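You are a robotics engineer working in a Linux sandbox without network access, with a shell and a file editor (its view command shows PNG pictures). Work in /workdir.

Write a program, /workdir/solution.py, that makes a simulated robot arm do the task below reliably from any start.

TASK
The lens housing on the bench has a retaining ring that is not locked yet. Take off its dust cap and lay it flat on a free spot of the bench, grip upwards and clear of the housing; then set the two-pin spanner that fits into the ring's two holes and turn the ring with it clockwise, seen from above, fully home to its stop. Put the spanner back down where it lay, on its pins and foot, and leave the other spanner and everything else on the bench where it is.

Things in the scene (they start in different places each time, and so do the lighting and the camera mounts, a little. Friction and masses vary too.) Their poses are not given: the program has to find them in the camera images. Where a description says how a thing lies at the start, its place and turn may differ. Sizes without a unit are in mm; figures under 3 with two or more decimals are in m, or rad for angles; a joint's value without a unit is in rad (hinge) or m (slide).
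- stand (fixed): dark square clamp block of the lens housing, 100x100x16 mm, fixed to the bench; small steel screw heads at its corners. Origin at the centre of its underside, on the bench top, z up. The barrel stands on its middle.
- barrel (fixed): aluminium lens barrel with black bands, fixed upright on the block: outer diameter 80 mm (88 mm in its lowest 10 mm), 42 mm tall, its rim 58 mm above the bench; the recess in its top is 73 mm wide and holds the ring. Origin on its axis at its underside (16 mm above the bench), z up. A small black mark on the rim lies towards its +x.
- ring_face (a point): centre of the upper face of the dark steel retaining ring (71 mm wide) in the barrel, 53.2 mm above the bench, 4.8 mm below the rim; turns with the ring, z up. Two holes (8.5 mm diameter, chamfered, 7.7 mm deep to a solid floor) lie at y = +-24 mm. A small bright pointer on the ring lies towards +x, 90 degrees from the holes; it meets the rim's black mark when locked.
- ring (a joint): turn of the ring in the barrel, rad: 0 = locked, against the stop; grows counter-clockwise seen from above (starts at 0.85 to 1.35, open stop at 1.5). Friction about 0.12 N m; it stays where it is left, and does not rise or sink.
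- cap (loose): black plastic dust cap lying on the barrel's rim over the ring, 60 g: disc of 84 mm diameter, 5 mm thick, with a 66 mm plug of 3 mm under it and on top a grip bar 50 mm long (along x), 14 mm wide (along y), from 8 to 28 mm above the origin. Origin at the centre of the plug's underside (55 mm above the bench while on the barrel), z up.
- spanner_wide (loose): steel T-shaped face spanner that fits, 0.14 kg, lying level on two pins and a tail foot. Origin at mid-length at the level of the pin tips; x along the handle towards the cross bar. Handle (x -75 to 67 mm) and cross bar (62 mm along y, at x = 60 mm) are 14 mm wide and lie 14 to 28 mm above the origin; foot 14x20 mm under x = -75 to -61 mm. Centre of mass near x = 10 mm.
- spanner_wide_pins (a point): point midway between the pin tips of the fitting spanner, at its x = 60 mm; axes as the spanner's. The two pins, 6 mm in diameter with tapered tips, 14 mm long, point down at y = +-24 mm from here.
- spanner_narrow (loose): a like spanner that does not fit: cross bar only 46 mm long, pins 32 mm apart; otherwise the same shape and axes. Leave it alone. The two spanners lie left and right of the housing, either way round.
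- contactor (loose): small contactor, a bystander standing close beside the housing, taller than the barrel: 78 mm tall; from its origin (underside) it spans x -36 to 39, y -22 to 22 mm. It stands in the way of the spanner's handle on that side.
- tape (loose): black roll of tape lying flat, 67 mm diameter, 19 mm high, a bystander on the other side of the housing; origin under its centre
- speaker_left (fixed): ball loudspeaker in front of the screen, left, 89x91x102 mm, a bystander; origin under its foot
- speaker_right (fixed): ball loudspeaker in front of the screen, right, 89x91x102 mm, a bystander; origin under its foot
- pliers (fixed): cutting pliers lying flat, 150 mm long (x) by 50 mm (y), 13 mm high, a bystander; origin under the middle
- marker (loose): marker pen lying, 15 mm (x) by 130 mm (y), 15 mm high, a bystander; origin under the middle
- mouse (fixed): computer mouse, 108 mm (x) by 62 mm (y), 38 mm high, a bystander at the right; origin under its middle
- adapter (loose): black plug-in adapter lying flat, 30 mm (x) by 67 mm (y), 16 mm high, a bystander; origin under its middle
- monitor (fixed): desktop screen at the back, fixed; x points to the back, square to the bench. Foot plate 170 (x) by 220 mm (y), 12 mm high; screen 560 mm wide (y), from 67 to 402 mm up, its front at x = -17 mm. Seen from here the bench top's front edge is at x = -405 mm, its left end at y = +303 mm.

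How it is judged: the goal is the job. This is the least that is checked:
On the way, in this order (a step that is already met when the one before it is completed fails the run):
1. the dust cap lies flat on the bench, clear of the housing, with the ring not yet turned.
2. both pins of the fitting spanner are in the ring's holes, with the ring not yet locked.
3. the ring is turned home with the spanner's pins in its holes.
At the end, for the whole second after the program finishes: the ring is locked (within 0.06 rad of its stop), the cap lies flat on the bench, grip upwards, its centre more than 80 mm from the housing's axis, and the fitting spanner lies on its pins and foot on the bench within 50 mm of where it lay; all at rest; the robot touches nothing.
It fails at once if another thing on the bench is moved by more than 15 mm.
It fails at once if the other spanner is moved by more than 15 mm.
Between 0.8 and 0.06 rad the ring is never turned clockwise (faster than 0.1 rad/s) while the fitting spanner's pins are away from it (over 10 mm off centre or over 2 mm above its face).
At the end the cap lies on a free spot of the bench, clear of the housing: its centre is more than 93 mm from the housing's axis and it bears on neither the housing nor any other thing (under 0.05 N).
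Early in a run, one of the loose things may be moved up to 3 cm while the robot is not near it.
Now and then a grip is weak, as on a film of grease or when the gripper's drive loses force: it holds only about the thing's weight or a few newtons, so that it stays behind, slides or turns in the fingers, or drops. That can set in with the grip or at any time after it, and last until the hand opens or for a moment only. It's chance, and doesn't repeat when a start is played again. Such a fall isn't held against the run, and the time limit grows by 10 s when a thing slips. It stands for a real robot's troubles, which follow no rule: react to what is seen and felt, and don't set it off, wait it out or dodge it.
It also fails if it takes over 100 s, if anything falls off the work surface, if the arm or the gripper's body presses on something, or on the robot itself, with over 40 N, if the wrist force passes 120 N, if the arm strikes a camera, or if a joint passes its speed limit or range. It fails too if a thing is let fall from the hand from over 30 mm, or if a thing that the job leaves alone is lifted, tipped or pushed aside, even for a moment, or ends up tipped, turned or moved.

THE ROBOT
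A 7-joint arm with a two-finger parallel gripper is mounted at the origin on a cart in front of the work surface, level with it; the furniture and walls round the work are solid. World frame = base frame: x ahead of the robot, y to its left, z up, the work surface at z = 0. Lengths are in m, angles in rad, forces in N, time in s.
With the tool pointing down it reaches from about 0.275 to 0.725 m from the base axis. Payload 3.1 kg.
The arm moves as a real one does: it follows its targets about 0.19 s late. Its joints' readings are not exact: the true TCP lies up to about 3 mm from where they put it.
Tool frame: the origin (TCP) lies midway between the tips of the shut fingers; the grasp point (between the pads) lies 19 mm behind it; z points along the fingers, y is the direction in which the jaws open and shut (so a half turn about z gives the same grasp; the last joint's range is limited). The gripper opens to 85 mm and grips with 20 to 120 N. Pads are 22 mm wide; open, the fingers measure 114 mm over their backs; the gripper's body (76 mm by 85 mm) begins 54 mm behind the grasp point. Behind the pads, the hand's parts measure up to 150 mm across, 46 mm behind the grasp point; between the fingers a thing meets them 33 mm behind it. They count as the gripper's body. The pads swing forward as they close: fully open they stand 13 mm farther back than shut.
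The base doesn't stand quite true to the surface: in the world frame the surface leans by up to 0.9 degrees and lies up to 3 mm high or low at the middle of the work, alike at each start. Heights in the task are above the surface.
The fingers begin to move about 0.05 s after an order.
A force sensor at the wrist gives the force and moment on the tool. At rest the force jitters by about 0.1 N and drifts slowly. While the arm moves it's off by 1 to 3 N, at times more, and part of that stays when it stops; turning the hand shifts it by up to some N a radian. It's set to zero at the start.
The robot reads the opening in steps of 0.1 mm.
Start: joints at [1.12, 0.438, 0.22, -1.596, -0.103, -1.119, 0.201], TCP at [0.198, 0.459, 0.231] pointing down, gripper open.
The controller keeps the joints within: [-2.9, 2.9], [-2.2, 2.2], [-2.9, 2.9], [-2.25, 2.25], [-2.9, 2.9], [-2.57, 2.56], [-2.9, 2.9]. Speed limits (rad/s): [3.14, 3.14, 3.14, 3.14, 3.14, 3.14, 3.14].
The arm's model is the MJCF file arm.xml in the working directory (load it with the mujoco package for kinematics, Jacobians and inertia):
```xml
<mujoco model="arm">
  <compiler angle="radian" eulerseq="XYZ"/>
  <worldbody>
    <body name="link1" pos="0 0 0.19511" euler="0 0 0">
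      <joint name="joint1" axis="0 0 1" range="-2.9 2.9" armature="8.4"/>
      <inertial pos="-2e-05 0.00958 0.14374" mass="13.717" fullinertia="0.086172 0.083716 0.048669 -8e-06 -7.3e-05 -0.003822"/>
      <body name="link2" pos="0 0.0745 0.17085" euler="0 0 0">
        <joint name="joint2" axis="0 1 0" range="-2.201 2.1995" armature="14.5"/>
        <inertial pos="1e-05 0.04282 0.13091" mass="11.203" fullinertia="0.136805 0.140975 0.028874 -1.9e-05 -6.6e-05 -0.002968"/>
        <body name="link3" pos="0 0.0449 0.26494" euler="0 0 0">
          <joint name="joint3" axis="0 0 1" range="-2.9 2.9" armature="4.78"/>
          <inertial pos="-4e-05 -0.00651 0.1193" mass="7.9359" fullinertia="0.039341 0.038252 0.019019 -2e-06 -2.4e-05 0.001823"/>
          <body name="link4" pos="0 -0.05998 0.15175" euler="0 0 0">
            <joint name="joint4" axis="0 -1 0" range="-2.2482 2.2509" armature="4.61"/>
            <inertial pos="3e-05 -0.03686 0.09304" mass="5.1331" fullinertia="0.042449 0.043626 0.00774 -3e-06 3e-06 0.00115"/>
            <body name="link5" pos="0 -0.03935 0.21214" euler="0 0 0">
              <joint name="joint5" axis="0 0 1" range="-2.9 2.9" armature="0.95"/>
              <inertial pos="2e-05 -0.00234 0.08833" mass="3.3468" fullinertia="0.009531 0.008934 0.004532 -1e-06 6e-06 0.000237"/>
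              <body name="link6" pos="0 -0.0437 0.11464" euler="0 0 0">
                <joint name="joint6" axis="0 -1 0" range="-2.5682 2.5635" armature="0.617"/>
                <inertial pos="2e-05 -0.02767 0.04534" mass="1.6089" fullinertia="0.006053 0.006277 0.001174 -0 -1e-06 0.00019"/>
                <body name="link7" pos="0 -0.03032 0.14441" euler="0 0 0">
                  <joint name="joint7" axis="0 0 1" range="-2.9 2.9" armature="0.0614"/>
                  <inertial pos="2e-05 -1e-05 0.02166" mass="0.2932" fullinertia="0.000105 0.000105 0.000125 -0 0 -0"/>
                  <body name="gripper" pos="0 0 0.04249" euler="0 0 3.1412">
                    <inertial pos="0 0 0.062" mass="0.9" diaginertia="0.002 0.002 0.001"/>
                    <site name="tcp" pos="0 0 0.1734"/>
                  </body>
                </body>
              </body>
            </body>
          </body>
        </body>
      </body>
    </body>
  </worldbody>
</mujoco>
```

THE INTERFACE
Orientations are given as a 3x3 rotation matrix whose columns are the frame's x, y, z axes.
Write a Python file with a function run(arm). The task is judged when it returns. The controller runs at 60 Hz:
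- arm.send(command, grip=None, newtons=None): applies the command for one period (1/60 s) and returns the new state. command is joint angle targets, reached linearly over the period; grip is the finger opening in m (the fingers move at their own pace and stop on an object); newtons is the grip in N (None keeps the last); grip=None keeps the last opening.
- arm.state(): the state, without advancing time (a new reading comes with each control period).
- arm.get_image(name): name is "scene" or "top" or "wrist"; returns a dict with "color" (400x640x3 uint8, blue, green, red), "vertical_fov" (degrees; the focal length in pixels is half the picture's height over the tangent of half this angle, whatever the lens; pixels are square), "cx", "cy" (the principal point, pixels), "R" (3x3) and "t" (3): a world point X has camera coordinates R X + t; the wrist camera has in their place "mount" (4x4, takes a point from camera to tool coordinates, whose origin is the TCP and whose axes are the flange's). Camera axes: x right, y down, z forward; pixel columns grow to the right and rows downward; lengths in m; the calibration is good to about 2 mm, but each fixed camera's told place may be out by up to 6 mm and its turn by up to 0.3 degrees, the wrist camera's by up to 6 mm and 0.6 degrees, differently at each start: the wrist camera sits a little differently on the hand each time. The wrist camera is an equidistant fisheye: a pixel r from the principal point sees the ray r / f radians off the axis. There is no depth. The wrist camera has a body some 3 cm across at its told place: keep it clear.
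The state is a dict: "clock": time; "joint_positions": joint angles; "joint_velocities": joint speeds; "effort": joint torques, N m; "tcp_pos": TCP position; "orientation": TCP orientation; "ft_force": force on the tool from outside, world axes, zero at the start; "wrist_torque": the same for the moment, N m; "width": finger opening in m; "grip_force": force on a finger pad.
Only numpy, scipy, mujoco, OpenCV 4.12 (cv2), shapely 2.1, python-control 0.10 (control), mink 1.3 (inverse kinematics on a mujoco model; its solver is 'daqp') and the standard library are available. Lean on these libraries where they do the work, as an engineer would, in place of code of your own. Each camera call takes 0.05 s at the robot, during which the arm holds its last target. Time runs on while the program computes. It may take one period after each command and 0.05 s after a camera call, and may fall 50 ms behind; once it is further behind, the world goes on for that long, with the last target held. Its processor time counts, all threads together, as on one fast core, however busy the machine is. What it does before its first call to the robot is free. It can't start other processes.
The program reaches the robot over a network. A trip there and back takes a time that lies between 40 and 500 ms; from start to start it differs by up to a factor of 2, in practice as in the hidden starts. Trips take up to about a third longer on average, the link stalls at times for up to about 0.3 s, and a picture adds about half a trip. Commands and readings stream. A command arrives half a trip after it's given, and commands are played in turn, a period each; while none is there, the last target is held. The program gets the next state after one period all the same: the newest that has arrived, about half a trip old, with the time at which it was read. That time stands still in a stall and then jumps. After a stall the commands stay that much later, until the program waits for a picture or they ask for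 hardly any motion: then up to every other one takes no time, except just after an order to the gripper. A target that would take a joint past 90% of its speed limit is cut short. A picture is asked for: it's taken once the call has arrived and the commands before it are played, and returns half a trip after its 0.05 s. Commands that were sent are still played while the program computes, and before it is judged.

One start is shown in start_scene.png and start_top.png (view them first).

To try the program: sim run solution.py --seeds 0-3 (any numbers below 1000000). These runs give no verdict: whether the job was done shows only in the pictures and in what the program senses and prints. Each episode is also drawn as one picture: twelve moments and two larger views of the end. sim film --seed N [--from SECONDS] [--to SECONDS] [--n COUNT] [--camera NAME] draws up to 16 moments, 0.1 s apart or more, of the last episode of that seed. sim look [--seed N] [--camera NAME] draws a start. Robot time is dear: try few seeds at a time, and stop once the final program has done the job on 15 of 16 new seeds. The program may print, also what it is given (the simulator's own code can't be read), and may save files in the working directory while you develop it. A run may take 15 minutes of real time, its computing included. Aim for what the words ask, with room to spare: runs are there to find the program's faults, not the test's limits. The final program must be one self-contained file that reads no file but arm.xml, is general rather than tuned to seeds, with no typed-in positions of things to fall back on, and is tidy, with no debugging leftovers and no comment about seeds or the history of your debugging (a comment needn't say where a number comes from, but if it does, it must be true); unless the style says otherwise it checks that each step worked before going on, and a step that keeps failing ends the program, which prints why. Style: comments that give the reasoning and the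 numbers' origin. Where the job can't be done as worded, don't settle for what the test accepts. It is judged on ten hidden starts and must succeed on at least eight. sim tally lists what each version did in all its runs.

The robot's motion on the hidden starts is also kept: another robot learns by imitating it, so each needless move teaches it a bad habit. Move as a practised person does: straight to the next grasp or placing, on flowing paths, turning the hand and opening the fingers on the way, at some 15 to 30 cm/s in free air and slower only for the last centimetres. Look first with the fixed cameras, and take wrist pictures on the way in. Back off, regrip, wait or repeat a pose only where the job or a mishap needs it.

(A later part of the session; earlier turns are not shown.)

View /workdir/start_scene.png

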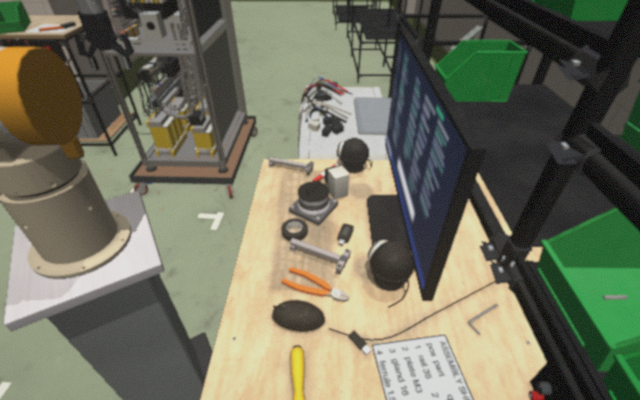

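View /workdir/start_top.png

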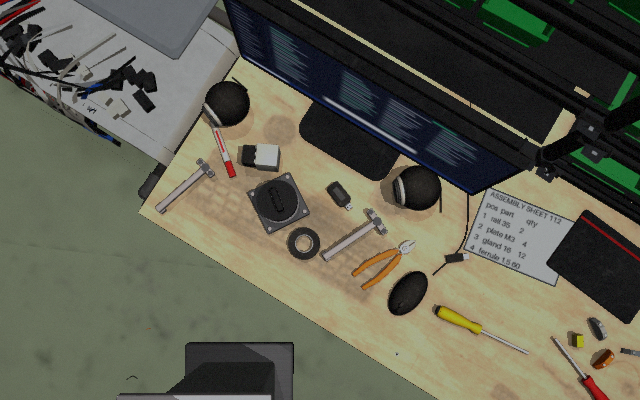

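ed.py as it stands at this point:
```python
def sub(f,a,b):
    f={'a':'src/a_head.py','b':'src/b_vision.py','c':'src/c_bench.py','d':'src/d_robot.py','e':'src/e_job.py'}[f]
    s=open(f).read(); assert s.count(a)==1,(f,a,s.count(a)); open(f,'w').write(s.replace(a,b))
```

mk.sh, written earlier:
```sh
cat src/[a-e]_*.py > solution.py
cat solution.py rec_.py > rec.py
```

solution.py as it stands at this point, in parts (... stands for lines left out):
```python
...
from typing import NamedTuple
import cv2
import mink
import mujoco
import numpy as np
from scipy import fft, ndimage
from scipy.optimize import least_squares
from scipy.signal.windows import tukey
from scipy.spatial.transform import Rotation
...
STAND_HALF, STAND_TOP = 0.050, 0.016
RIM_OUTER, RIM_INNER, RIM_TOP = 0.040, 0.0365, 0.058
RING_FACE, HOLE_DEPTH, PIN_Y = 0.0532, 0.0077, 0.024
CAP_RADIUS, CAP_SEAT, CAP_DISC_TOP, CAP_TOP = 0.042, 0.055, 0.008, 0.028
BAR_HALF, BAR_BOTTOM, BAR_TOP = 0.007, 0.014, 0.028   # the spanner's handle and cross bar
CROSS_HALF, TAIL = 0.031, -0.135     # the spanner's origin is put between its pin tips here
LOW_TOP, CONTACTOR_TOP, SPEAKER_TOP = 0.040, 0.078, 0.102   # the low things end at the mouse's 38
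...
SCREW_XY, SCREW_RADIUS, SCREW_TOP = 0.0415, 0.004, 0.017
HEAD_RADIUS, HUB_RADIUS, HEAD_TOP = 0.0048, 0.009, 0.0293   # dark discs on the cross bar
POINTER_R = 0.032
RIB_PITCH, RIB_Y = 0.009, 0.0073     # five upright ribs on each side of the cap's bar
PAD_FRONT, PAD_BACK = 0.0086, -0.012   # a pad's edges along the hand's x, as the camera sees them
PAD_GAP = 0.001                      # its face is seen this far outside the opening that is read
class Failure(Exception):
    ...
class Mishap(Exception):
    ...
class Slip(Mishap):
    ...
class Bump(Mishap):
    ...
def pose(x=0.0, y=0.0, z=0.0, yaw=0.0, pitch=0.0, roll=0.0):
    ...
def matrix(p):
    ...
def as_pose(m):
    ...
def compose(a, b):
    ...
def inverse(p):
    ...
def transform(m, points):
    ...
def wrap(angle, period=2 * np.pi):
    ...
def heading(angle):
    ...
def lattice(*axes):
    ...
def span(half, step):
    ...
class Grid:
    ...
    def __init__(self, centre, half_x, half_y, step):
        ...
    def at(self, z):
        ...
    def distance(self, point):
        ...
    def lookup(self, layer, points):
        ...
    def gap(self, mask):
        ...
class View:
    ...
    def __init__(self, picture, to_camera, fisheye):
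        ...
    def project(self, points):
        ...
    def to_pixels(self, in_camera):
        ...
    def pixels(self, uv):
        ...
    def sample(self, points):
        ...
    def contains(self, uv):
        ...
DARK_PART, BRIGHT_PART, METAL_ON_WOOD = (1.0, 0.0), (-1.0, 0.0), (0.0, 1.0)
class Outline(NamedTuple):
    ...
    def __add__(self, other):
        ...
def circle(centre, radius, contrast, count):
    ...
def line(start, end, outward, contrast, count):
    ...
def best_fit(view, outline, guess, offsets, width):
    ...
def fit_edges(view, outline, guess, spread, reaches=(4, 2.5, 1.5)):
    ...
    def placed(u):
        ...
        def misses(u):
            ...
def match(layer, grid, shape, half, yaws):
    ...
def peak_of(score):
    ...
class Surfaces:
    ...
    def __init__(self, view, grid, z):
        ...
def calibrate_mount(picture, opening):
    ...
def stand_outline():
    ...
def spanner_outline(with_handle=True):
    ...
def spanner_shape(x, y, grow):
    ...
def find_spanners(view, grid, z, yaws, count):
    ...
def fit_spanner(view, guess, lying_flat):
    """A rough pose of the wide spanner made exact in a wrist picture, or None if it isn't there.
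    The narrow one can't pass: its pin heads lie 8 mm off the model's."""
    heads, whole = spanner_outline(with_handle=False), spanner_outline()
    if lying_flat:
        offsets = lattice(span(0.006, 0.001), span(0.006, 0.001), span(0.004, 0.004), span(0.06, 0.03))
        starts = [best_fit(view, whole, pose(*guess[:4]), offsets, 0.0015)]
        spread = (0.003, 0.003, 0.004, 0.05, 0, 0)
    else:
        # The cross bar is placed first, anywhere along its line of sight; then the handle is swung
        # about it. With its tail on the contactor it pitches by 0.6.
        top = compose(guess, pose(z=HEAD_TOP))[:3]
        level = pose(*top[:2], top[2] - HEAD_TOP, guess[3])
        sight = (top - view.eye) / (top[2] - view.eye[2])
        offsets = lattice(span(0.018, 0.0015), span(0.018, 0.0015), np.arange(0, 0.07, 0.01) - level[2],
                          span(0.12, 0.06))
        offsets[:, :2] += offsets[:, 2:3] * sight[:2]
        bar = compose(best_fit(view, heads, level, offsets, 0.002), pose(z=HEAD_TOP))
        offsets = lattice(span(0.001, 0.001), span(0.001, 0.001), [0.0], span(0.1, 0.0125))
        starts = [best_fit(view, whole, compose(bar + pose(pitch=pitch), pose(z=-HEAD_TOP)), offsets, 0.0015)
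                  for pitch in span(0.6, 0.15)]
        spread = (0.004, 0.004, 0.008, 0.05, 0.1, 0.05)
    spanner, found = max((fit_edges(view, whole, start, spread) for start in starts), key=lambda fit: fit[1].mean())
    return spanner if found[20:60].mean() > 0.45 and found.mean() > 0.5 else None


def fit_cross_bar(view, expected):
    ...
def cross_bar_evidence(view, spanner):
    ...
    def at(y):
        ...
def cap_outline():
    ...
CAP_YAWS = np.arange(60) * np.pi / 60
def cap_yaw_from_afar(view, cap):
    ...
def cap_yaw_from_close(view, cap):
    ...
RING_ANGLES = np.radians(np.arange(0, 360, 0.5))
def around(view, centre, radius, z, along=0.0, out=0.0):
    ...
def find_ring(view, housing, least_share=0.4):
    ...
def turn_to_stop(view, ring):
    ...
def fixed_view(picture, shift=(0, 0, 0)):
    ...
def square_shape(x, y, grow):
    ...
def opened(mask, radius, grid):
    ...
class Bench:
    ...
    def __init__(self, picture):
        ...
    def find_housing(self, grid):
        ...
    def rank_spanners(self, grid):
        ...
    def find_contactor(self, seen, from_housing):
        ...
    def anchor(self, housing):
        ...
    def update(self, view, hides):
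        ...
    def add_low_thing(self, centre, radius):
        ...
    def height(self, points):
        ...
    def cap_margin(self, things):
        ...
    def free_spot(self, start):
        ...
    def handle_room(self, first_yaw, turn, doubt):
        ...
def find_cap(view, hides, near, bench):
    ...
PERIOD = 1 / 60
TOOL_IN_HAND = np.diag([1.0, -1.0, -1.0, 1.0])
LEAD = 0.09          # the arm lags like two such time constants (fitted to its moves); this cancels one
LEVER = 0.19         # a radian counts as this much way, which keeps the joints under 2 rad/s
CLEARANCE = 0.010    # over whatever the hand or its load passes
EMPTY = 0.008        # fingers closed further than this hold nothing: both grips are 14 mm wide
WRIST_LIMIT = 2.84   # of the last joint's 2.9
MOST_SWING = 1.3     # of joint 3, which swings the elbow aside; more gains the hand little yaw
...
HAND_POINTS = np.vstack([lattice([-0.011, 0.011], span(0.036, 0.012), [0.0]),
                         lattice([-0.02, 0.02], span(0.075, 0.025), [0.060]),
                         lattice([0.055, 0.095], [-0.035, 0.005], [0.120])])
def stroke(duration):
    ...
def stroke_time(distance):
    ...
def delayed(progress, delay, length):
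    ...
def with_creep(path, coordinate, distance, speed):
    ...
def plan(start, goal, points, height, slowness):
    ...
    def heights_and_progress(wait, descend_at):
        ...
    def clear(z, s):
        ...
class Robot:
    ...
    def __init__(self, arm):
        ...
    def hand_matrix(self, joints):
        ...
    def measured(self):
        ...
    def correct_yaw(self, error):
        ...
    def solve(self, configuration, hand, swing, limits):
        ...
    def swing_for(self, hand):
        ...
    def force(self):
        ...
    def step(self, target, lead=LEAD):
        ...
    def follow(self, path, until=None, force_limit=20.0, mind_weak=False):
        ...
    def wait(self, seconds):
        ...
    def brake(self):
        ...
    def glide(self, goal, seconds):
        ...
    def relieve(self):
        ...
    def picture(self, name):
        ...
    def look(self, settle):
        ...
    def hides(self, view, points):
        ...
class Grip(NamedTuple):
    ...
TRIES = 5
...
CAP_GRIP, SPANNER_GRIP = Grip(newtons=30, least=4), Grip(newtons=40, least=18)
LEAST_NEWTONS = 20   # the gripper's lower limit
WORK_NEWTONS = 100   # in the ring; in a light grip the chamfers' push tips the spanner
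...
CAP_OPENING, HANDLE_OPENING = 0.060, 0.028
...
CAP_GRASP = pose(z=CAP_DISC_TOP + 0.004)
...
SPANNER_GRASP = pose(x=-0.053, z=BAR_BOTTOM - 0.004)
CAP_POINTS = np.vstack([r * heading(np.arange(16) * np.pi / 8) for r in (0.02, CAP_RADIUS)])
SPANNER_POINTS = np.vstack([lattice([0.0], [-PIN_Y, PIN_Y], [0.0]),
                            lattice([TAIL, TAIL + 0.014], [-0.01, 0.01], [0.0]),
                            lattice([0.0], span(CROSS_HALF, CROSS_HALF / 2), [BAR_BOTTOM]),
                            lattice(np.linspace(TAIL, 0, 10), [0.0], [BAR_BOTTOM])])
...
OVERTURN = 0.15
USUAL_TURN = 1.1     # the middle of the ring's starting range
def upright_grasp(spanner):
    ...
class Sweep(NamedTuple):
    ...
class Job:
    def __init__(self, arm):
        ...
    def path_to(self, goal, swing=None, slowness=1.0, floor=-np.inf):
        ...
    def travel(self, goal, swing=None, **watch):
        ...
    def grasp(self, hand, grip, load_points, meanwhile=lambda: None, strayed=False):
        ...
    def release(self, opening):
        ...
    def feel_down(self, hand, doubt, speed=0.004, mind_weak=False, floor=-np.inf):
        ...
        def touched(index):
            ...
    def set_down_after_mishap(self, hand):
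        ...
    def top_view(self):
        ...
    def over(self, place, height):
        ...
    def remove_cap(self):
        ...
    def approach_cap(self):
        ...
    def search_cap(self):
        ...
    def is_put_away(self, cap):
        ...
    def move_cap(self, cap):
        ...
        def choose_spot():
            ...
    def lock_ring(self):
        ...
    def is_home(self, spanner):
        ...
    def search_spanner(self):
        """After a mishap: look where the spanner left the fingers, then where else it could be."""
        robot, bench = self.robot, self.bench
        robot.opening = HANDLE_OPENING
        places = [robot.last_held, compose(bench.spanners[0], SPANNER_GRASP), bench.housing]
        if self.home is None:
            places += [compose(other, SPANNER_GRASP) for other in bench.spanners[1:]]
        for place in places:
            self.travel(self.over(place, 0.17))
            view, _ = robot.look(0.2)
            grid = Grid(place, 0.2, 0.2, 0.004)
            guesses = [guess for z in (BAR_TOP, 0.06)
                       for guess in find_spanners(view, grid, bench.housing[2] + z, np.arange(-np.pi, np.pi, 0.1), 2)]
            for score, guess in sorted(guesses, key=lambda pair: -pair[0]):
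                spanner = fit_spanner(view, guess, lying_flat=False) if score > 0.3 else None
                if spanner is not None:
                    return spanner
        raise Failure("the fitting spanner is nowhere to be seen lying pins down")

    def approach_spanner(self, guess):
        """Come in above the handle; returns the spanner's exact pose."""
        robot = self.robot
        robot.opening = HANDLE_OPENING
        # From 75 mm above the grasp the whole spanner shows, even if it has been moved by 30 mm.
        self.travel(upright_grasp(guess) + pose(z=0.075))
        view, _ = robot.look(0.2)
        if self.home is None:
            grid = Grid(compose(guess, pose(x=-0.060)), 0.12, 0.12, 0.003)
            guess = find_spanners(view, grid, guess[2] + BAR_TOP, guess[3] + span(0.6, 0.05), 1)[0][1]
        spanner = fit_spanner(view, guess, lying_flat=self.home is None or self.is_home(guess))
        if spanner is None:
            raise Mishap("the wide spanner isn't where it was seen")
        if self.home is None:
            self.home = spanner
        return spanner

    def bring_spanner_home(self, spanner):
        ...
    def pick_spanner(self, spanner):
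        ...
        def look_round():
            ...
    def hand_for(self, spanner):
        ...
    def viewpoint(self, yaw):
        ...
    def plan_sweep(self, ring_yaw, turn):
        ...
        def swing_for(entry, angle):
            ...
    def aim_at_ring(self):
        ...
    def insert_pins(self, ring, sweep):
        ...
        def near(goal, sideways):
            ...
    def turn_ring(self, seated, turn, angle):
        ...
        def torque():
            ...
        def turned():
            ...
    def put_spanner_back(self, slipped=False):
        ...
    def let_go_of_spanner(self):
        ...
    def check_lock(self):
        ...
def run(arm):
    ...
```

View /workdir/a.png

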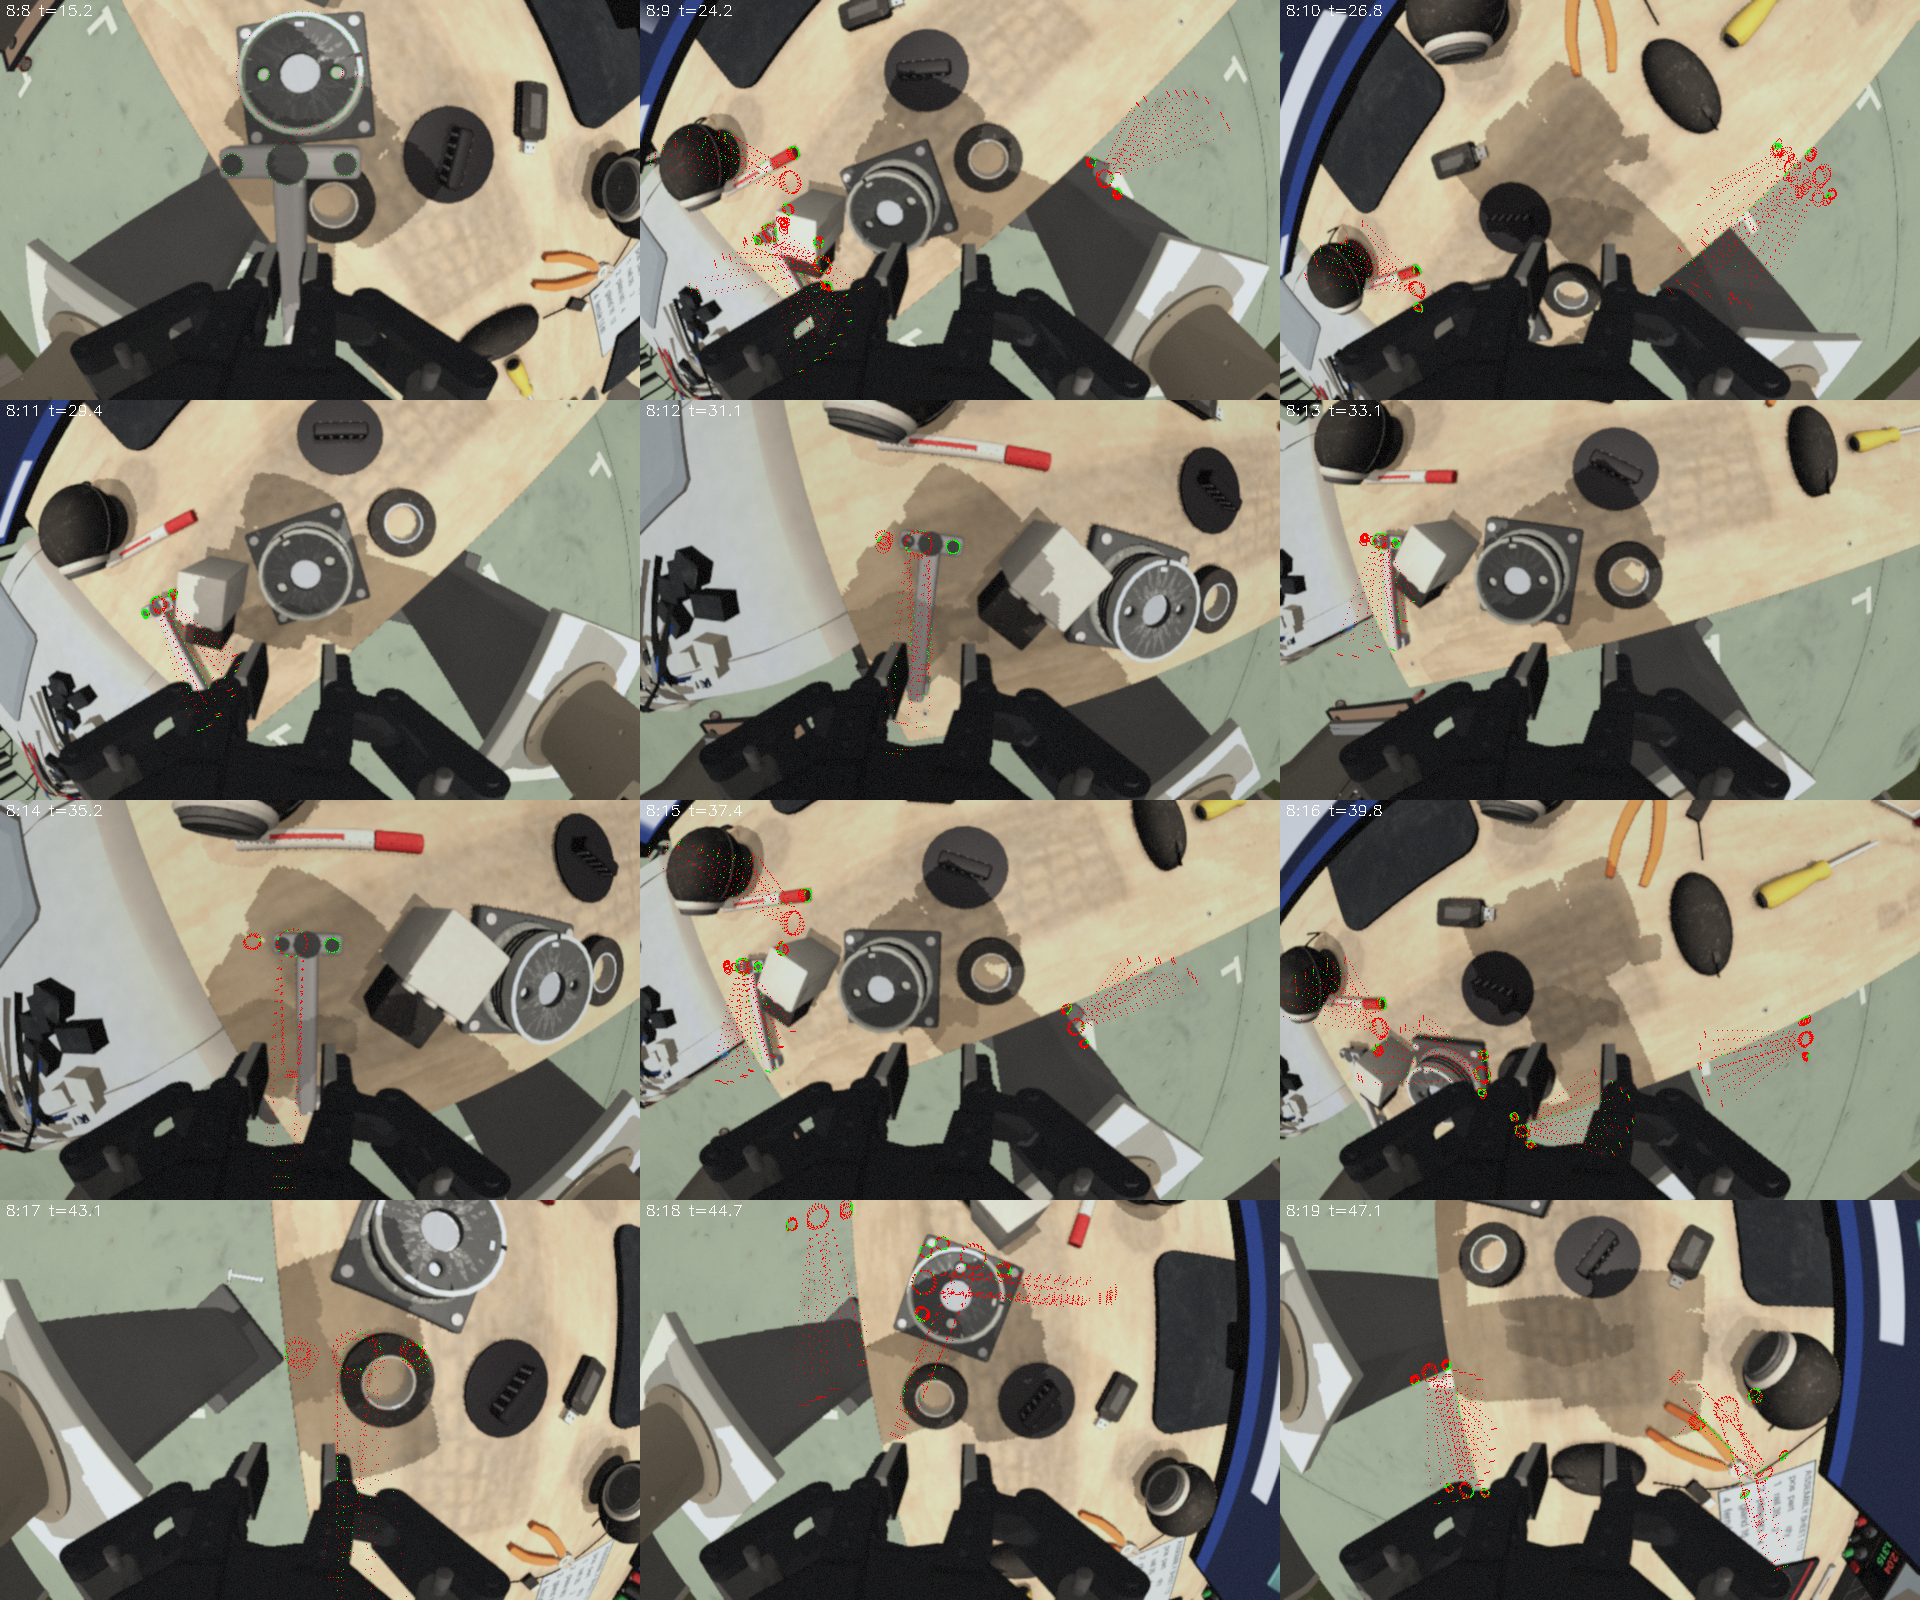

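```bash
cd /workdir && python - <<'E'
from ed import sub
sub('b',"found[20:60].mean() > 0.45 and found.mean() > 0.5 else","found[20:60].mean() > 0.5 and found.mean() > 0.6 else")
sub('e','''        if self.home is None:
            places += [compose(other, SPANNER_GRASP) for other in bench.spanners[1:]]
''','''        narrow = bench.spanners[1:]
        if self.home is None:                  # the top picture may have got the two the wrong way round
            places, narrow = places + [compose(other, SPANNER_GRASP) for other in narrow], []
''')
sub('e','''                if spanner is not None:
                    return spanner
        raise Failure("the fitting''','''                if spanner is not None and all(np.hypot(*(spanner - other)[:2]) > 0.04 for other in narrow):
                    return spanner
        raise Failure("the fitting''')
E
sh mk.sh; awk 'length>120{print FILENAME": "FNR": "length}' solution.py; python - <<'E'
import re,ast
s=open('solution.py').read(); t=ast.parse(s); names=set()
for n in ast.walk(t):
    if isinstance(n,(ast.FunctionDef,ast.ClassDef)): names.add(n.name)
    if isinstance(n,ast.Name) and isinstance(n.ctx,ast.Store): names.add(n.id)
    if isinstance(n,ast.Attribute) and isinstance(n.ctx,ast.Store): names.add(n.attr)
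    if isinstance(n,ast.alias): names.add(n.name)
print([n for n in names if len(re.findall(r'\b'+n+r'\b',s))<2])
for f in ast.walk(t):
    if isinstance(f,ast.FunctionDef):
        st={n.id for n in ast.walk(f) if isinstance(n,ast.Name) and isinstance(n.ctx,ast.Store)}|{a.arg for a in f.args.args}
        ld={n.id for n in ast.walk(f) if isinstance(n,ast.Name) and isinstance(n.ctx,ast.Load)}
        if st-ld-{'_'}: print(f.name,st-ld)
E
cat src/e_job.py
```

```text
['numpy', '__add__']

# ---------------------------------------------------------------------------- the job

class Grip(NamedTuple):
    newtons: float   # as ordered
    least: float     # a pad force under this is too weak to go on with


TRIES = 5
# Things are carried with a light grip, which gives way before the wrist's 120 N is reached. The
# cap (0.6 N) is still safe in a much weaker one; the spanner has work to do.
CAP_GRIP, SPANNER_GRIP = Grip(newtons=30, least=4), Grip(newtons=40, least=18)
LEAST_NEWTONS = 20   # the gripper's lower limit
WORK_NEWTONS = 100   # in the ring; in a light grip the chamfers' push tips the spanner
# Wide enough for the cap's 50 mm bar whichever way it lies. Round the handle only 7 mm a side,
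# for other things may lie close beside it.
CAP_OPENING, HANDLE_OPENING = 0.060, 0.028
# The fingertips stay 4 mm above the cap's disc.
CAP_GRASP = pose(z=CAP_DISC_TOP + 0.004)
# The spanner's centre of mass is 50 mm behind the pins. 3 mm farther back the pads clear the
# barrel's rim, and can reach 4 mm below the handle.
SPANNER_GRASP = pose(x=-0.053, z=BAR_BOTTOM - 0.004)
CAP_POINTS = np.vstack([r * heading(np.arange(16) * np.pi / 8) for r in (0.02, CAP_RADIUS)])
SPANNER_POINTS = np.vstack([lattice([0.0], [-PIN_Y, PIN_Y], [0.0]),
                            lattice([TAIL, TAIL + 0.014], [-0.01, 0.01], [0.0]),
                            lattice([0.0], span(CROSS_HALF, CROSS_HALF / 2), [BAR_BOTTOM]),
                            lattice(np.linspace(TAIL, 0, 10), [0.0], [BAR_BOTTOM])])
# The most that the spanner turns beyond the mark: the pins' play (1.25 mm at 24 mm, 0.05 rad), the
# give of the pads, and the turn made before the stop's torque is known of.
OVERTURN = 0.15
USUAL_TURN = 1.1     # the middle of the ring's starting range


def upright_grasp(spanner):
    """The hand, pointing straight down, at the spanner's handle however that lies."""
    middle = pose(z=(BAR_BOTTOM + BAR_TOP) / 2)
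    handle = compose(spanner, pose(x=SPANNER_GRASP[0]) + middle)
    return pose(*handle[:3], spanner[3]) - middle + pose(z=SPANNER_GRASP[2])


class Sweep(NamedTuple):
    """One turn of the spanner."""
    entry: float     # its yaw when the pins go in, on the branch that the wrist is to take
    angle: float     # how far it may go from there
    swing: float     # of the elbow; the same throughout, as a change would shift the joints' errors


class Job:
    def __init__(self, arm):
        self.robot = robot = Robot(arm)
        self.bench = Bench(robot.picture("top")[0])
        robot.mount = calibrate_mount(robot.picture("wrist")[0], robot.state["width"])
        self.load_points = np.empty((0, 3))    # of the thing in the hand, in the hand's frame
        self.in_hand = None                    # the spanner's pose in the hand
        self.home = None                       # where the spanner lay
        self.ring_seen = None                  # the ring's yaw and the turn left, as last known
        self.locked = False

    # ------------------------------------------------------------------ moves

    def path_to(self, goal, swing=None, slowness=1.0, floor=-np.inf):
        """Unless the elbow's swing is given, the goal's yaw is taken within half a turn of mid-range.
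        `floor` is the height of something that the bench's map doesn't hold."""
        robot = self.robot
        if swing is None:
            outwards = np.arctan2(goal[1], goal[0])
            goal = np.r_[goal[:3], outwards + wrap(goal[3] - outwards + 0.08) - 0.08, goal[4:]]
            swing = robot.swing_for(goal)
            if swing is None:
                raise Failure("the wrist can't turn far enough for the next grasp")
        points = np.vstack([HAND_POINTS, self.load_points]) if robot.holding else HAND_POINTS
        return plan(np.r_[robot.target, robot.swing], np.r_[goal, swing], points,
                    lambda at: np.maximum(self.bench.height(at), floor), slowness)

    def travel(self, goal, swing=None, **watch):
        self.robot.follow(self.path_to(goal, swing), **watch)

    def grasp(self, hand, grip, load_points, meanwhile=lambda: None, strayed=False):
        """Go down to a grasp and close. The fingers take some 0.4 s, which `meanwhile` uses for a picture."""
        robot = self.robot
        top = hand[2] + 0.018                  # of either grip; below it the hand only goes straight down
        if strayed:
            # A thing that has fallen may lie askew or on another, so the fingers feel their way down.
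            # If they touch, they go back by more than they will swing forward in closing.
            if self.feel_down(hand + pose(z=0.007), 0.007, speed=0.008, floor=top):
                robot.glide(robot.target + pose(z=0.008), 0.3)
        else:
            robot.follow(self.path_to(hand, floor=top))
        robot.wait(0.15)                       # the arm has settled by the time the pads arrive
        open_width = robot.opening
        for _ in range(2):                     # a weak hold is simply taken again
            robot.opening, robot.newtons, robot.least_newtons = 0.0, *grip
            robot.step(robot.target)
            result = meanwhile()
            firm = robot.follow([robot.target] * 60, force_limit=40,
                                until=lambda _: robot.state["grip_force"] > grip.least)
            if firm and robot.state["width"] > EMPTY:
                robot.holding, self.load_points = True, load_points
                return result
            self.release(open_width)
            robot.wait(0.3)
        raise Mishap("the fingers got no firm hold")

    def release(self, opening):
        robot = self.robot
        robot.holding, robot.opening = False, max(opening, min(robot.state["width"] + 0.012, 0.085))
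        robot.wait(0.15)

    def feel_down(self, hand, doubt, speed=0.004, mind_weak=False, floor=-np.inf):
        """Go to where the hand or its load should touch, `doubt` being how far the height may be off.
        That stretch is crept: the arm is 15 N/mm stiff and learns of a touch half a second late.
        Returns whether a touch was felt."""
        robot = self.robot
        path = self.path_to(hand + pose(z=doubt + 0.002), floor=floor)
        slow_from = len(path)
        path = with_creep(path, 2, 2 * doubt + 0.002, speed)
        in_air = []

        def touched(index):
            if index < slow_from:
                in_air.append(robot.force()[2])
                return False
            slow = robot.state["tcp_pos"][2] < hand[2] + doubt + 0.004
            return slow and robot.force()[2] > np.median(in_air[-60:]) + 2.5

        # A weak grip is worth stopping for while the load is still over the place it came from.
        near_start = np.linalg.norm(path[:slow_from, :2] - path[0, :2], axis=1) < 0.04
        first = int(near_start.sum()) if mind_weak else 0
        robot.follow(path[:first], until=touched, mind_weak=True)
        felt = robot.follow(path[first:], until=lambda index: touched(first + index))
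        if felt:
            robot.step(np.r_[robot.target[:2], robot.state["tcp_pos"][2], robot.target[3:]], lead=0)
        return felt

    def set_down_after_mishap(self, hand):
        """The load may hang up to 14 mm lower in the fingers, or askew."""
        try:
            self.feel_down(hand + pose(z=0.006), 0.009, speed=0.008)
        except Bump:
            if self.robot.state["tcp_pos"][2] > hand[2] + 0.028:
                raise Failure("the load is caught on something, too high up to let go of it") from None

    def top_view(self):
        return fixed_view(self.robot.picture("top")[0], self.bench.shift)

    def over(self, place, height):
        """The hand's pose that puts the wrist camera's line of sight on a place, without turning it."""
        return compose(pose(*place[:2], self.bench.housing[2] + height, self.robot.target[3]), pose(x=-0.02))

    # ------------------------------------------------------------------ the cap

    def remove_cap(self):
        robot = self.robot
        for attempt in range(TRIES):
            try:
                cap = self.search_cap() if attempt else self.approach_cap()
                if not self.is_put_away(cap):
                    cap = self.move_cap(cap)
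                self.bench.add_low_thing(cap, CAP_RADIUS)
                return
            except Mishap as mishap:
                print(f"{robot.state['clock']:.1f} s, cap: {mishap}")
        raise Failure(f"the cap couldn't be laid on the bench in {TRIES} tries")

    def approach_cap(self):
        robot, bench = self.robot, self.bench
        cap = pose(*bench.housing[:2], CAP_SEAT)
        # Of the two ways to grip the bar, take the one on the hand's way round to the spanner.
        between = (robot.target[3] + bench.spanners[0][3]) / 2
        cap[3] = between + wrap(cap_yaw_from_afar(bench.view, cap) - between, np.pi)
        robot.opening = CAP_OPENING
        # From here, 40 mm above the bar and 20 mm short, the camera sees past the cap to the screws.
        self.travel(compose(cap, pose(x=-0.02, z=CAP_TOP + 0.04)))
        view, _ = robot.look(0.2)
        offsets = lattice(span(0.018, 0.0015), span(0.018, 0.0015), span(0.004, 0.004), span(0.03, 0.03))
        start = best_fit(view, stand_outline(), bench.housing, offsets, 0.002)
        housing, found = fit_edges(view, stand_outline(), start, (0.003, 0.003, 0.004, 0.03, 0, 0))
        if found.mean() < 0.3:
            raise Mishap("the stand doesn't show in the wrist picture")
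        # The plug has 3.5 mm of play in the recess, so the cap is fitted on its own.
        cap[:3] = housing[:3] + [0, 0, CAP_SEAT]
        cap, _ = fit_edges(view, cap_outline(), cap, (0.001, 0.001, 0, 0, 0, 0), (3, 1.5))
        yaw = cap_yaw_from_close(view, cap)
        if yaw is not None:
            cap[3] += wrap(yaw - cap[3], np.pi)
        # The top camera knows the stand's yaw to 0.3 degrees; what the wrist camera sees otherwise is
        # the last joint's error. A degree of it would put the pins 1 mm to the side.
        correction = robot.correct_yaw(np.clip(housing[3] - bench.housing[3], -0.03, 0.03))
        bench.anchor(as_pose(correction @ matrix(housing)))
        view.to_camera = view.to_camera @ np.linalg.inv(correction)
        bench.update(view, robot.hides)
        return np.r_[transform(correction, cap[:3]), cap[3:]]

    def search_cap(self):
        """After a mishap: look where the cap left the fingers, then on the barrel."""
        robot, bench = self.robot, self.bench
        # Opened this far the fingers stay within the cap's disc, clear of whatever lies beside it.
        robot.opening = 0.040
        for place in (robot.last_held, bench.housing):
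            self.travel(self.over(place, 0.15))
            view, _ = robot.look(0.3)
            cap = find_cap(view, robot.hides, place, bench)
            yaw = None if cap is None else cap_yaw_from_close(view, cap)
            if yaw is not None:
                return pose(*cap[:3], robot.target[3] + wrap(yaw - robot.target[3], np.pi))
        raise Mishap("the cap is nowhere to be seen lying grip upwards")

    def is_put_away(self, cap):
        """Flat on the bench (whose lean is worth up to 4 mm here), with room all round."""
        bench = self.bench
        margin = bench.grid.lookup(bench.cap_margin(~bench.bare), cap[None, :3])[0]
        return abs(cap[2] - bench.housing[2]) < 0.007 and margin > 0.004

    def move_cap(self, cap):
        robot, bench = self.robot, self.bench
        hand = compose(cap, CAP_GRASP)
        strayed = np.linalg.norm(cap[:3] - bench.housing[:3] - [0, 0, CAP_SEAT]) > 0.005

        def choose_spot():
            bench.update(self.top_view(), robot.hides)
            spot = bench.free_spot(cap)
            # The hand turns towards the spanner by as much as the way has time for.
            most = np.linalg.norm(spot[:2] - cap[:2]) / LEVER
            return spot + pose(yaw=cap[3] + np.clip(bench.spanners[0][3] - cap[3], -most, most))

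        spot = self.grasp(hand, CAP_GRIP, CAP_POINTS - CAP_GRASP[:3], choose_spot, strayed)
        try:
            if strayed:
                self.set_down_after_mishap(compose(spot, CAP_GRASP))
            else:                              # the bench leans by up to 0.9 degrees
                lean = 0.016 * np.linalg.norm(spot[:2] - bench.housing[:2])
                self.feel_down(compose(spot, CAP_GRASP), 0.0015 + lean, mind_weak=True)
        except Slip:
            self.set_down_after_mishap(hand)
            self.release(CAP_OPENING)
            raise
        except Bump:
            self.set_down_after_mishap(compose(spot, CAP_GRASP))
        self.release(HANDLE_OPENING)
        view, _ = robot.look(0.0)
        offsets = lattice(span(0.006, 0.001), span(0.006, 0.001), span(0.004, 0.002), [0.0])
        cap, found = fit_edges(view, cap_outline(), best_fit(view, cap_outline(), spot, offsets, 0.001),
                               (0.003, 0.003, 0.004, 0, 0, 0))
        if found.mean() < 0.35 or not self.is_put_away(cap):      # the hand hides about half of the disc
            raise Mishap("the cap doesn't lie flat where it was put")
        return cap

    # ------------------------------------------------------------------ the spanner

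    def lock_ring(self):
        """Fetch the spanner, turn the ring and put the spanner back, from wherever a mishap left off."""
        robot = self.robot
        spanner = None                         # its pose, while that is known exactly
        for attempt in range(TRIES):
            try:
                if not robot.holding:
                    if spanner is None:
                        spanner = self.approach_spanner(self.search_spanner() if attempt else self.bench.spanners[0])
                    if not self.is_home(spanner):
                        spanner = self.bring_spanner_home(spanner)
                    if not self.locked:
                        self.pick_spanner(spanner)
                while not self.locked:
                    ring, turn, sweep = self.aim_at_ring()
                    # After a mishap the pointer may be found at the mark already.
                    self.locked = turn < 0.02 or self.turn_ring(self.insert_pins(ring, sweep), turn, sweep.angle)
                if robot.holding:
                    self.put_spanner_back()
                robot.glide(robot.target + pose(z=0.06), stroke_time(0.06))        # the fingers well clear
                self.check_lock()
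                return
            except Mishap as mishap:
                print(f"{robot.state['clock']:.1f} s, spanner: {mishap}")
                spanner = None
                if robot.holding and (isinstance(mishap, Slip) or robot.weak_readings):
                    # Laid on the bench it levels itself, and the next grasp starts afresh.
                    try:
                        spanner = self.put_spanner_back(slipped=True)
                    except Mishap as another:
                        print(f"{robot.state['clock']:.1f} s, spanner: {another}")
        raise Failure(f"the spanner's work couldn't be finished in {TRIES} tries")

    def is_home(self, spanner):
        middles = [compose(p, pose(x=-0.060))[:3] for p in (spanner, self.home)]
        off = middles[0] - middles[1]
        return np.hypot(*off[:2]) < 0.02 and abs(off[2]) < 0.005 and np.abs(spanner[4:]).max() < 0.08

    def search_spanner(self):
        """After a mishap: look where the spanner left the fingers, then where else it could be."""
        robot, bench = self.robot, self.bench
        robot.opening = HANDLE_OPENING
        places = [robot.last_held, compose(bench.spanners[0], SPANNER_GRASP), bench.housing]
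        narrow = bench.spanners[1:]
        if self.home is None:                  # the top picture may have got the two the wrong way round
            places, narrow = places + [compose(other, SPANNER_GRASP) for other in narrow], []
        for place in places:
            self.travel(self.over(place, 0.17))
            view, _ = robot.look(0.2)
            grid = Grid(place, 0.2, 0.2, 0.004)
            guesses = [guess for z in (BAR_TOP, 0.06)
                       for guess in find_spanners(view, grid, bench.housing[2] + z, np.arange(-np.pi, np.pi, 0.1), 2)]
            for score, guess in sorted(guesses, key=lambda pair: -pair[0]):
                spanner = fit_spanner(view, guess, lying_flat=False) if score > 0.3 else None
                if spanner is not None and all(np.hypot(*(spanner - other)[:2]) > 0.04 for other in narrow):
                    return spanner
        raise Failure("the fitting spanner is nowhere to be seen lying pins down")

    def approach_spanner(self, guess):
        """Come in above the handle; returns the spanner's exact pose."""
        robot = self.robot
        robot.opening = HANDLE_OPENING
        # From 75 mm above the grasp the whole spanner shows, even if it has been moved by 30 mm.
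        self.travel(upright_grasp(guess) + pose(z=0.075))
        view, _ = robot.look(0.2)
        if self.home is None:
            grid = Grid(compose(guess, pose(x=-0.060)), 0.12, 0.12, 0.003)
            guess = find_spanners(view, grid, guess[2] + BAR_TOP, guess[3] + span(0.6, 0.05), 1)[0][1]
        spanner = fit_spanner(view, guess, lying_flat=self.home is None or self.is_home(guess))
        if spanner is None:
            raise Mishap("the wide spanner isn't where it was seen")
        if self.home is None:
            self.home = spanner
        return spanner

    def bring_spanner_home(self, spanner):
        """A fallen spanner may lean on something. A hand tilted to match would swing the arm into the
        screen, so it is taken as it lies; in the lightest grip it turns level on meeting the bench."""
        robot = self.robot
        hand = upright_grasp(spanner)
        points = transform(np.linalg.inv(matrix(hand)) @ matrix(spanner), SPANNER_POINTS)
        self.grasp(hand, SPANNER_GRIP, points, strayed=True)
        above_home = upright_grasp(self.home) + pose(z=0.004)
        droop = -points[:, 2].min()
        self.travel(above_home + pose(z=droop))
        robot.newtons = LEAST_NEWTONS
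        robot.follow(robot.target - np.outer(stroke(0.4 + droop / 0.04), pose(z=droop)), force_limit=40)
        robot.wait(0.2)
        return self.let_go_of_spanner()

    def pick_spanner(self, spanner):
        robot = self.robot
        expected = inverse(SPANNER_GRASP)

        def look_round():
            """The arm is mostly out of the top camera's way now, so the turn can be planned in advance."""
            closing_since = robot.state["clock"]
            if self.ring_seen is None:
                top = self.top_view()
                ring = find_ring(top, self.bench.housing)
                if ring is not None:
                    self.ring_seen = ring[3], turn_to_stop(top, ring) or USUAL_TURN
            return fit_cross_bar(robot.look(closing_since + 0.3 - robot.state["clock"])[1], expected)

        self.in_hand = self.grasp(upright_grasp(spanner), SPANNER_GRIP, SPANNER_POINTS + expected[:3], look_round)
        if self.in_hand is None:
            self.release(HANDLE_OPENING)
            raise Mishap("the spanner doesn't sit in the hand as planned")

    def hand_for(self, spanner):
        return compose(spanner, inverse(self.in_hand))

    def viewpoint(self, yaw):
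        """With the pins 45 mm short of the axis and 40 mm above the rim, the whole ring shows."""
        return self.hand_for(compose(pose(*self.bench.housing[:3], yaw), pose(x=-0.045, z=RIM_TOP + 0.04)))

    def plan_sweep(self, ring_yaw, turn):
        """The spanner fits both ways round, and the wrist can come to either from two sides. The
        contactor bars some of these and the last joint's range others. Of the rest take one that
        goes all the way, with the least turning of hand and elbow; failing that the longest, after
        which the spanner is set in afresh."""
        robot, bench = self.robot, self.bench

        def swing_for(entry, angle):
            last = self.hand_for(pose(*bench.housing[:2], bench.housing[2] + RING_FACE, entry - angle))
            swings = [robot.swing_for(hand) for hand in (self.viewpoint(entry), last)]
            return None if None in swings else max(swings, key=abs)

        angles = np.r_[turn + OVERTURN, np.arange(turn - 0.05, 0.25, -0.1)]
        entries = [yaw for yaw in wrap(ring_yaw) + np.pi * np.arange(-2, 3) if abs(yaw) < 4]
        for angle in angles:
            # If possible with ample room, even should the contactor have been moved.
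            for doubt, room in ((0.03, 0.010), (0.0, 0.004)):
                sweeps = [Sweep(entry, angle, swing_for(entry, angle)) for entry in entries
                          if bench.handle_room(entry, angle, doubt) > room]
                sweeps = [sweep for sweep in sweeps if sweep.swing is not None]
                if sweeps:
                    return min(sweeps, key=lambda s: abs(s.entry - robot.target[3]) + abs(s.swing - robot.swing))
        raise Failure("the spanner's handle has no room to turn on either side")

    def aim_at_ring(self):
        """Come in over the ring and measure it and the spanner in one picture, so that the camera's
        errors cancel. Returns the ring's pose, the turn left to the stop and the sweep to make."""
        robot, bench = self.robot, self.bench
        if self.ring_seen is not None:
            sweep = self.plan_sweep(*self.ring_seen)
        else:                                  # halfway, the handle had best point away from the contactor
            x, y = bench.contactor - bench.housing[:2]
            sweep = Sweep(np.arctan2(y, x) + USUAL_TURN / 2, 0, 0)
        for _ in range(3):
            self.travel(self.viewpoint(sweep.entry), sweep.swing, mind_weak=True)
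            robot.newtons = WORK_NEWTONS
            view, hand_view = robot.look(0.3)
            held = fit_cross_bar(hand_view, self.in_hand)
            if held is None or np.linalg.norm(held[:3] - self.in_hand[:3]) > 0.002:
                raise Slip("the spanner has shifted in the fingers")
            self.in_hand = held
            ring = find_ring(view, bench.housing)
            turn = None if ring is None else turn_to_stop(view, ring)
            if turn is None:                   # glare or the hand's shadow: they change with the view
                sweep = sweep._replace(entry=sweep.entry - np.copysign(0.35, sweep.entry))
                continue
            self.ring_seen = ring[3], turn
            seen_from, sweep = sweep, self.plan_sweep(ring[3], turn)
            # A small change of stance doesn't spoil the aim.
            if abs(sweep.entry - seen_from.entry) < 0.5 and abs(sweep.swing - seen_from.swing) < 0.25:
                return ring, turn, sweep
        raise Mishap("the ring's holes and the rim's mark don't show")

    def insert_pins(self, ring, sweep):
        """Lower the pins into the holes; returns the spanner's pose there."""
        robot = self.robot
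        # The pins end 1.5 mm above the holes' floors. They are aimed 0.4 mm short: pressed on a chamfer
        # the spanner tips back, which swings the tips forward, into the hole only from the near side.
        seated = pose(*ring[:2], ring[2] + RING_FACE - HOLE_DEPTH + 0.0015, sweep.entry)
        hand = self.hand_for(compose(seated, pose(x=-0.0004)))
        above = pose(z=HOLE_DEPTH)             # 1.5 mm over the ring's face
        path = self.path_to(hand + above + pose(z=0.007), sweep.swing, slowness=1.4)
        robot.follow(with_creep(path, 2, 0.007, 0.02), mind_weak=True)

        def near(goal, sideways):
            off = robot.state["tcp_pos"] - goal[:3]
            return np.hypot(*off[:2]) < sideways and abs(off[2]) < 0.0015

        for _ in range(3):
            # Joint friction leaves the moving hand up to 2 mm to the side, more than the pins' play, and
            # the arm is too stiff for the chamfers to guide it. At rest the servos take that error out.
            robot.follow([robot.target] * 80, until=lambda _: near(hand + above, 0.0005), mind_weak=True)
            in_air = robot.force().copy()
            robot.follow(robot.target - np.outer(stroke(0.5), above), force_limit=45)
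            if robot.follow([hand] * 45, force_limit=45,
                            until=lambda _: near(hand, 0.003) and robot.force()[2] < in_air[2] + 6):
                return seated
            # Pins press on a chamfer or the face, but also on floors that are higher than thought.
            pins = fit_cross_bar(robot.look(0.0)[0], seated + pose(z=0.002))
            if pins is not None and pins[2] < ring[2] + RING_FACE - 0.004:
                return seated
            # A chamfer pushes towards its hole: go up to 0.7 mm that way.
            push = (robot.force() - in_air)[:2]
            hand = hand + pose(*0.0007 * push / max(np.linalg.norm(push), 3))
            robot.glide(hand + above, 0.4)
        raise Mishap("the pins missed the holes")

    def turn_ring(self, seated, turn, angle):
        """Swing the spanner about the ring's axis: briskly to where the mark says the stop is, then
        slowly until it is felt. Returns whether it was."""
        robot = self.robot
        brisk = max(min(turn, angle), 0)
        start = compose(robot.target, self.in_hand)            # a little off the axis after feeling its way in
        path = start + np.outer(stroke(0.5 + brisk / 0.8), seated - pose(yaw=brisk) - start)
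        if angle > turn:
            path = with_creep(path, 3, angle - brisk, 0.12)
            path = np.vstack([path, [path[-1]] * 40])

        def torque():
            """About the ring's axis: the sensor's moment is about the hand's own."""
            lever = robot.state["tcp_pos"] - seated[:3]
            return robot.state["wrist_torque"][2] + np.cross(lever, robot.force())[2]

        def turned():
            return seated[3] - compose(robot.measured(), self.in_hand)[3]

        # Five times the ring's friction is the stop; the sensor's force error alone is worth 0.2 N m.
        idle = torque()
        stopped = robot.follow((self.hand_for(p) for p in path), force_limit=50,
                               until=lambda _: torque() - idle > 0.6 and turned() > turn - 0.03)
        reached = turned() if stopped else angle
        # Ease back to the middle of the play, so that the pins come out without dragging.
        robot.glide(self.hand_for(seated - pose(yaw=reached - 0.04)), 0.3)
        self.ring_seen = self.ring_seen[0] - min(reached - 0.05, turn), max(turn - reached + 0.05, 0)
        if angle > turn and not stopped:
            raise Mishap("no stop was felt where the mark is")
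        return stopped

    def put_spanner_back(self, slipped=False):
        """Returns where it lies then. The hand goes back to the height at which it took the spanner."""
        robot = self.robot
        robot.newtons = SPANNER_GRIP.newtons
        if not slipped:
            try:
                self.feel_down(self.hand_for(self.home), 0.0)
            except Bump:
                slipped = True
        if slipped:
            self.set_down_after_mishap(self.hand_for(self.home))
        return self.let_go_of_spanner()

    def let_go_of_spanner(self):
        self.release(HANDLE_OPENING)
        spanner = fit_cross_bar(self.robot.look(0.0)[0], self.home)
        if spanner is None or not self.is_home(spanner):
            raise Mishap("the spanner doesn't lie where it was put")
        return spanner

    def check_lock(self):
        """The pins might have dragged the ring back on their way out. The top camera reads its yaw to
        about 0.015 rad; the task allows 0.06."""
        ring = find_ring(self.top_view(), self.bench.housing, least_share=0.7)
        if ring is None:
            print("the stop was felt at the mark, but the top camera can't see the ring to confirm it")
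            return
        mark = self.ring_seen[0] - self.ring_seen[1]
        left = wrap(ring[3] - mark, np.pi)
        print(f"the ring's pointer stands {left:.3f} rad from the mark")
        if left > 0.045:
            self.locked, self.ring_seen = False, (mark + left, left)
            raise Mishap("the ring isn't home")


def run(arm):
    cv2.setNumThreads(1)                       # threads only add to the processor time that counts
    try:
        job = Job(arm)
        job.remove_cap()
        job.lock_ring()
        print("done: cap on the bench, ring at its stop, spanner back in its place")
    except Failure as failure:
        print(f"stopped: {failure}")
```

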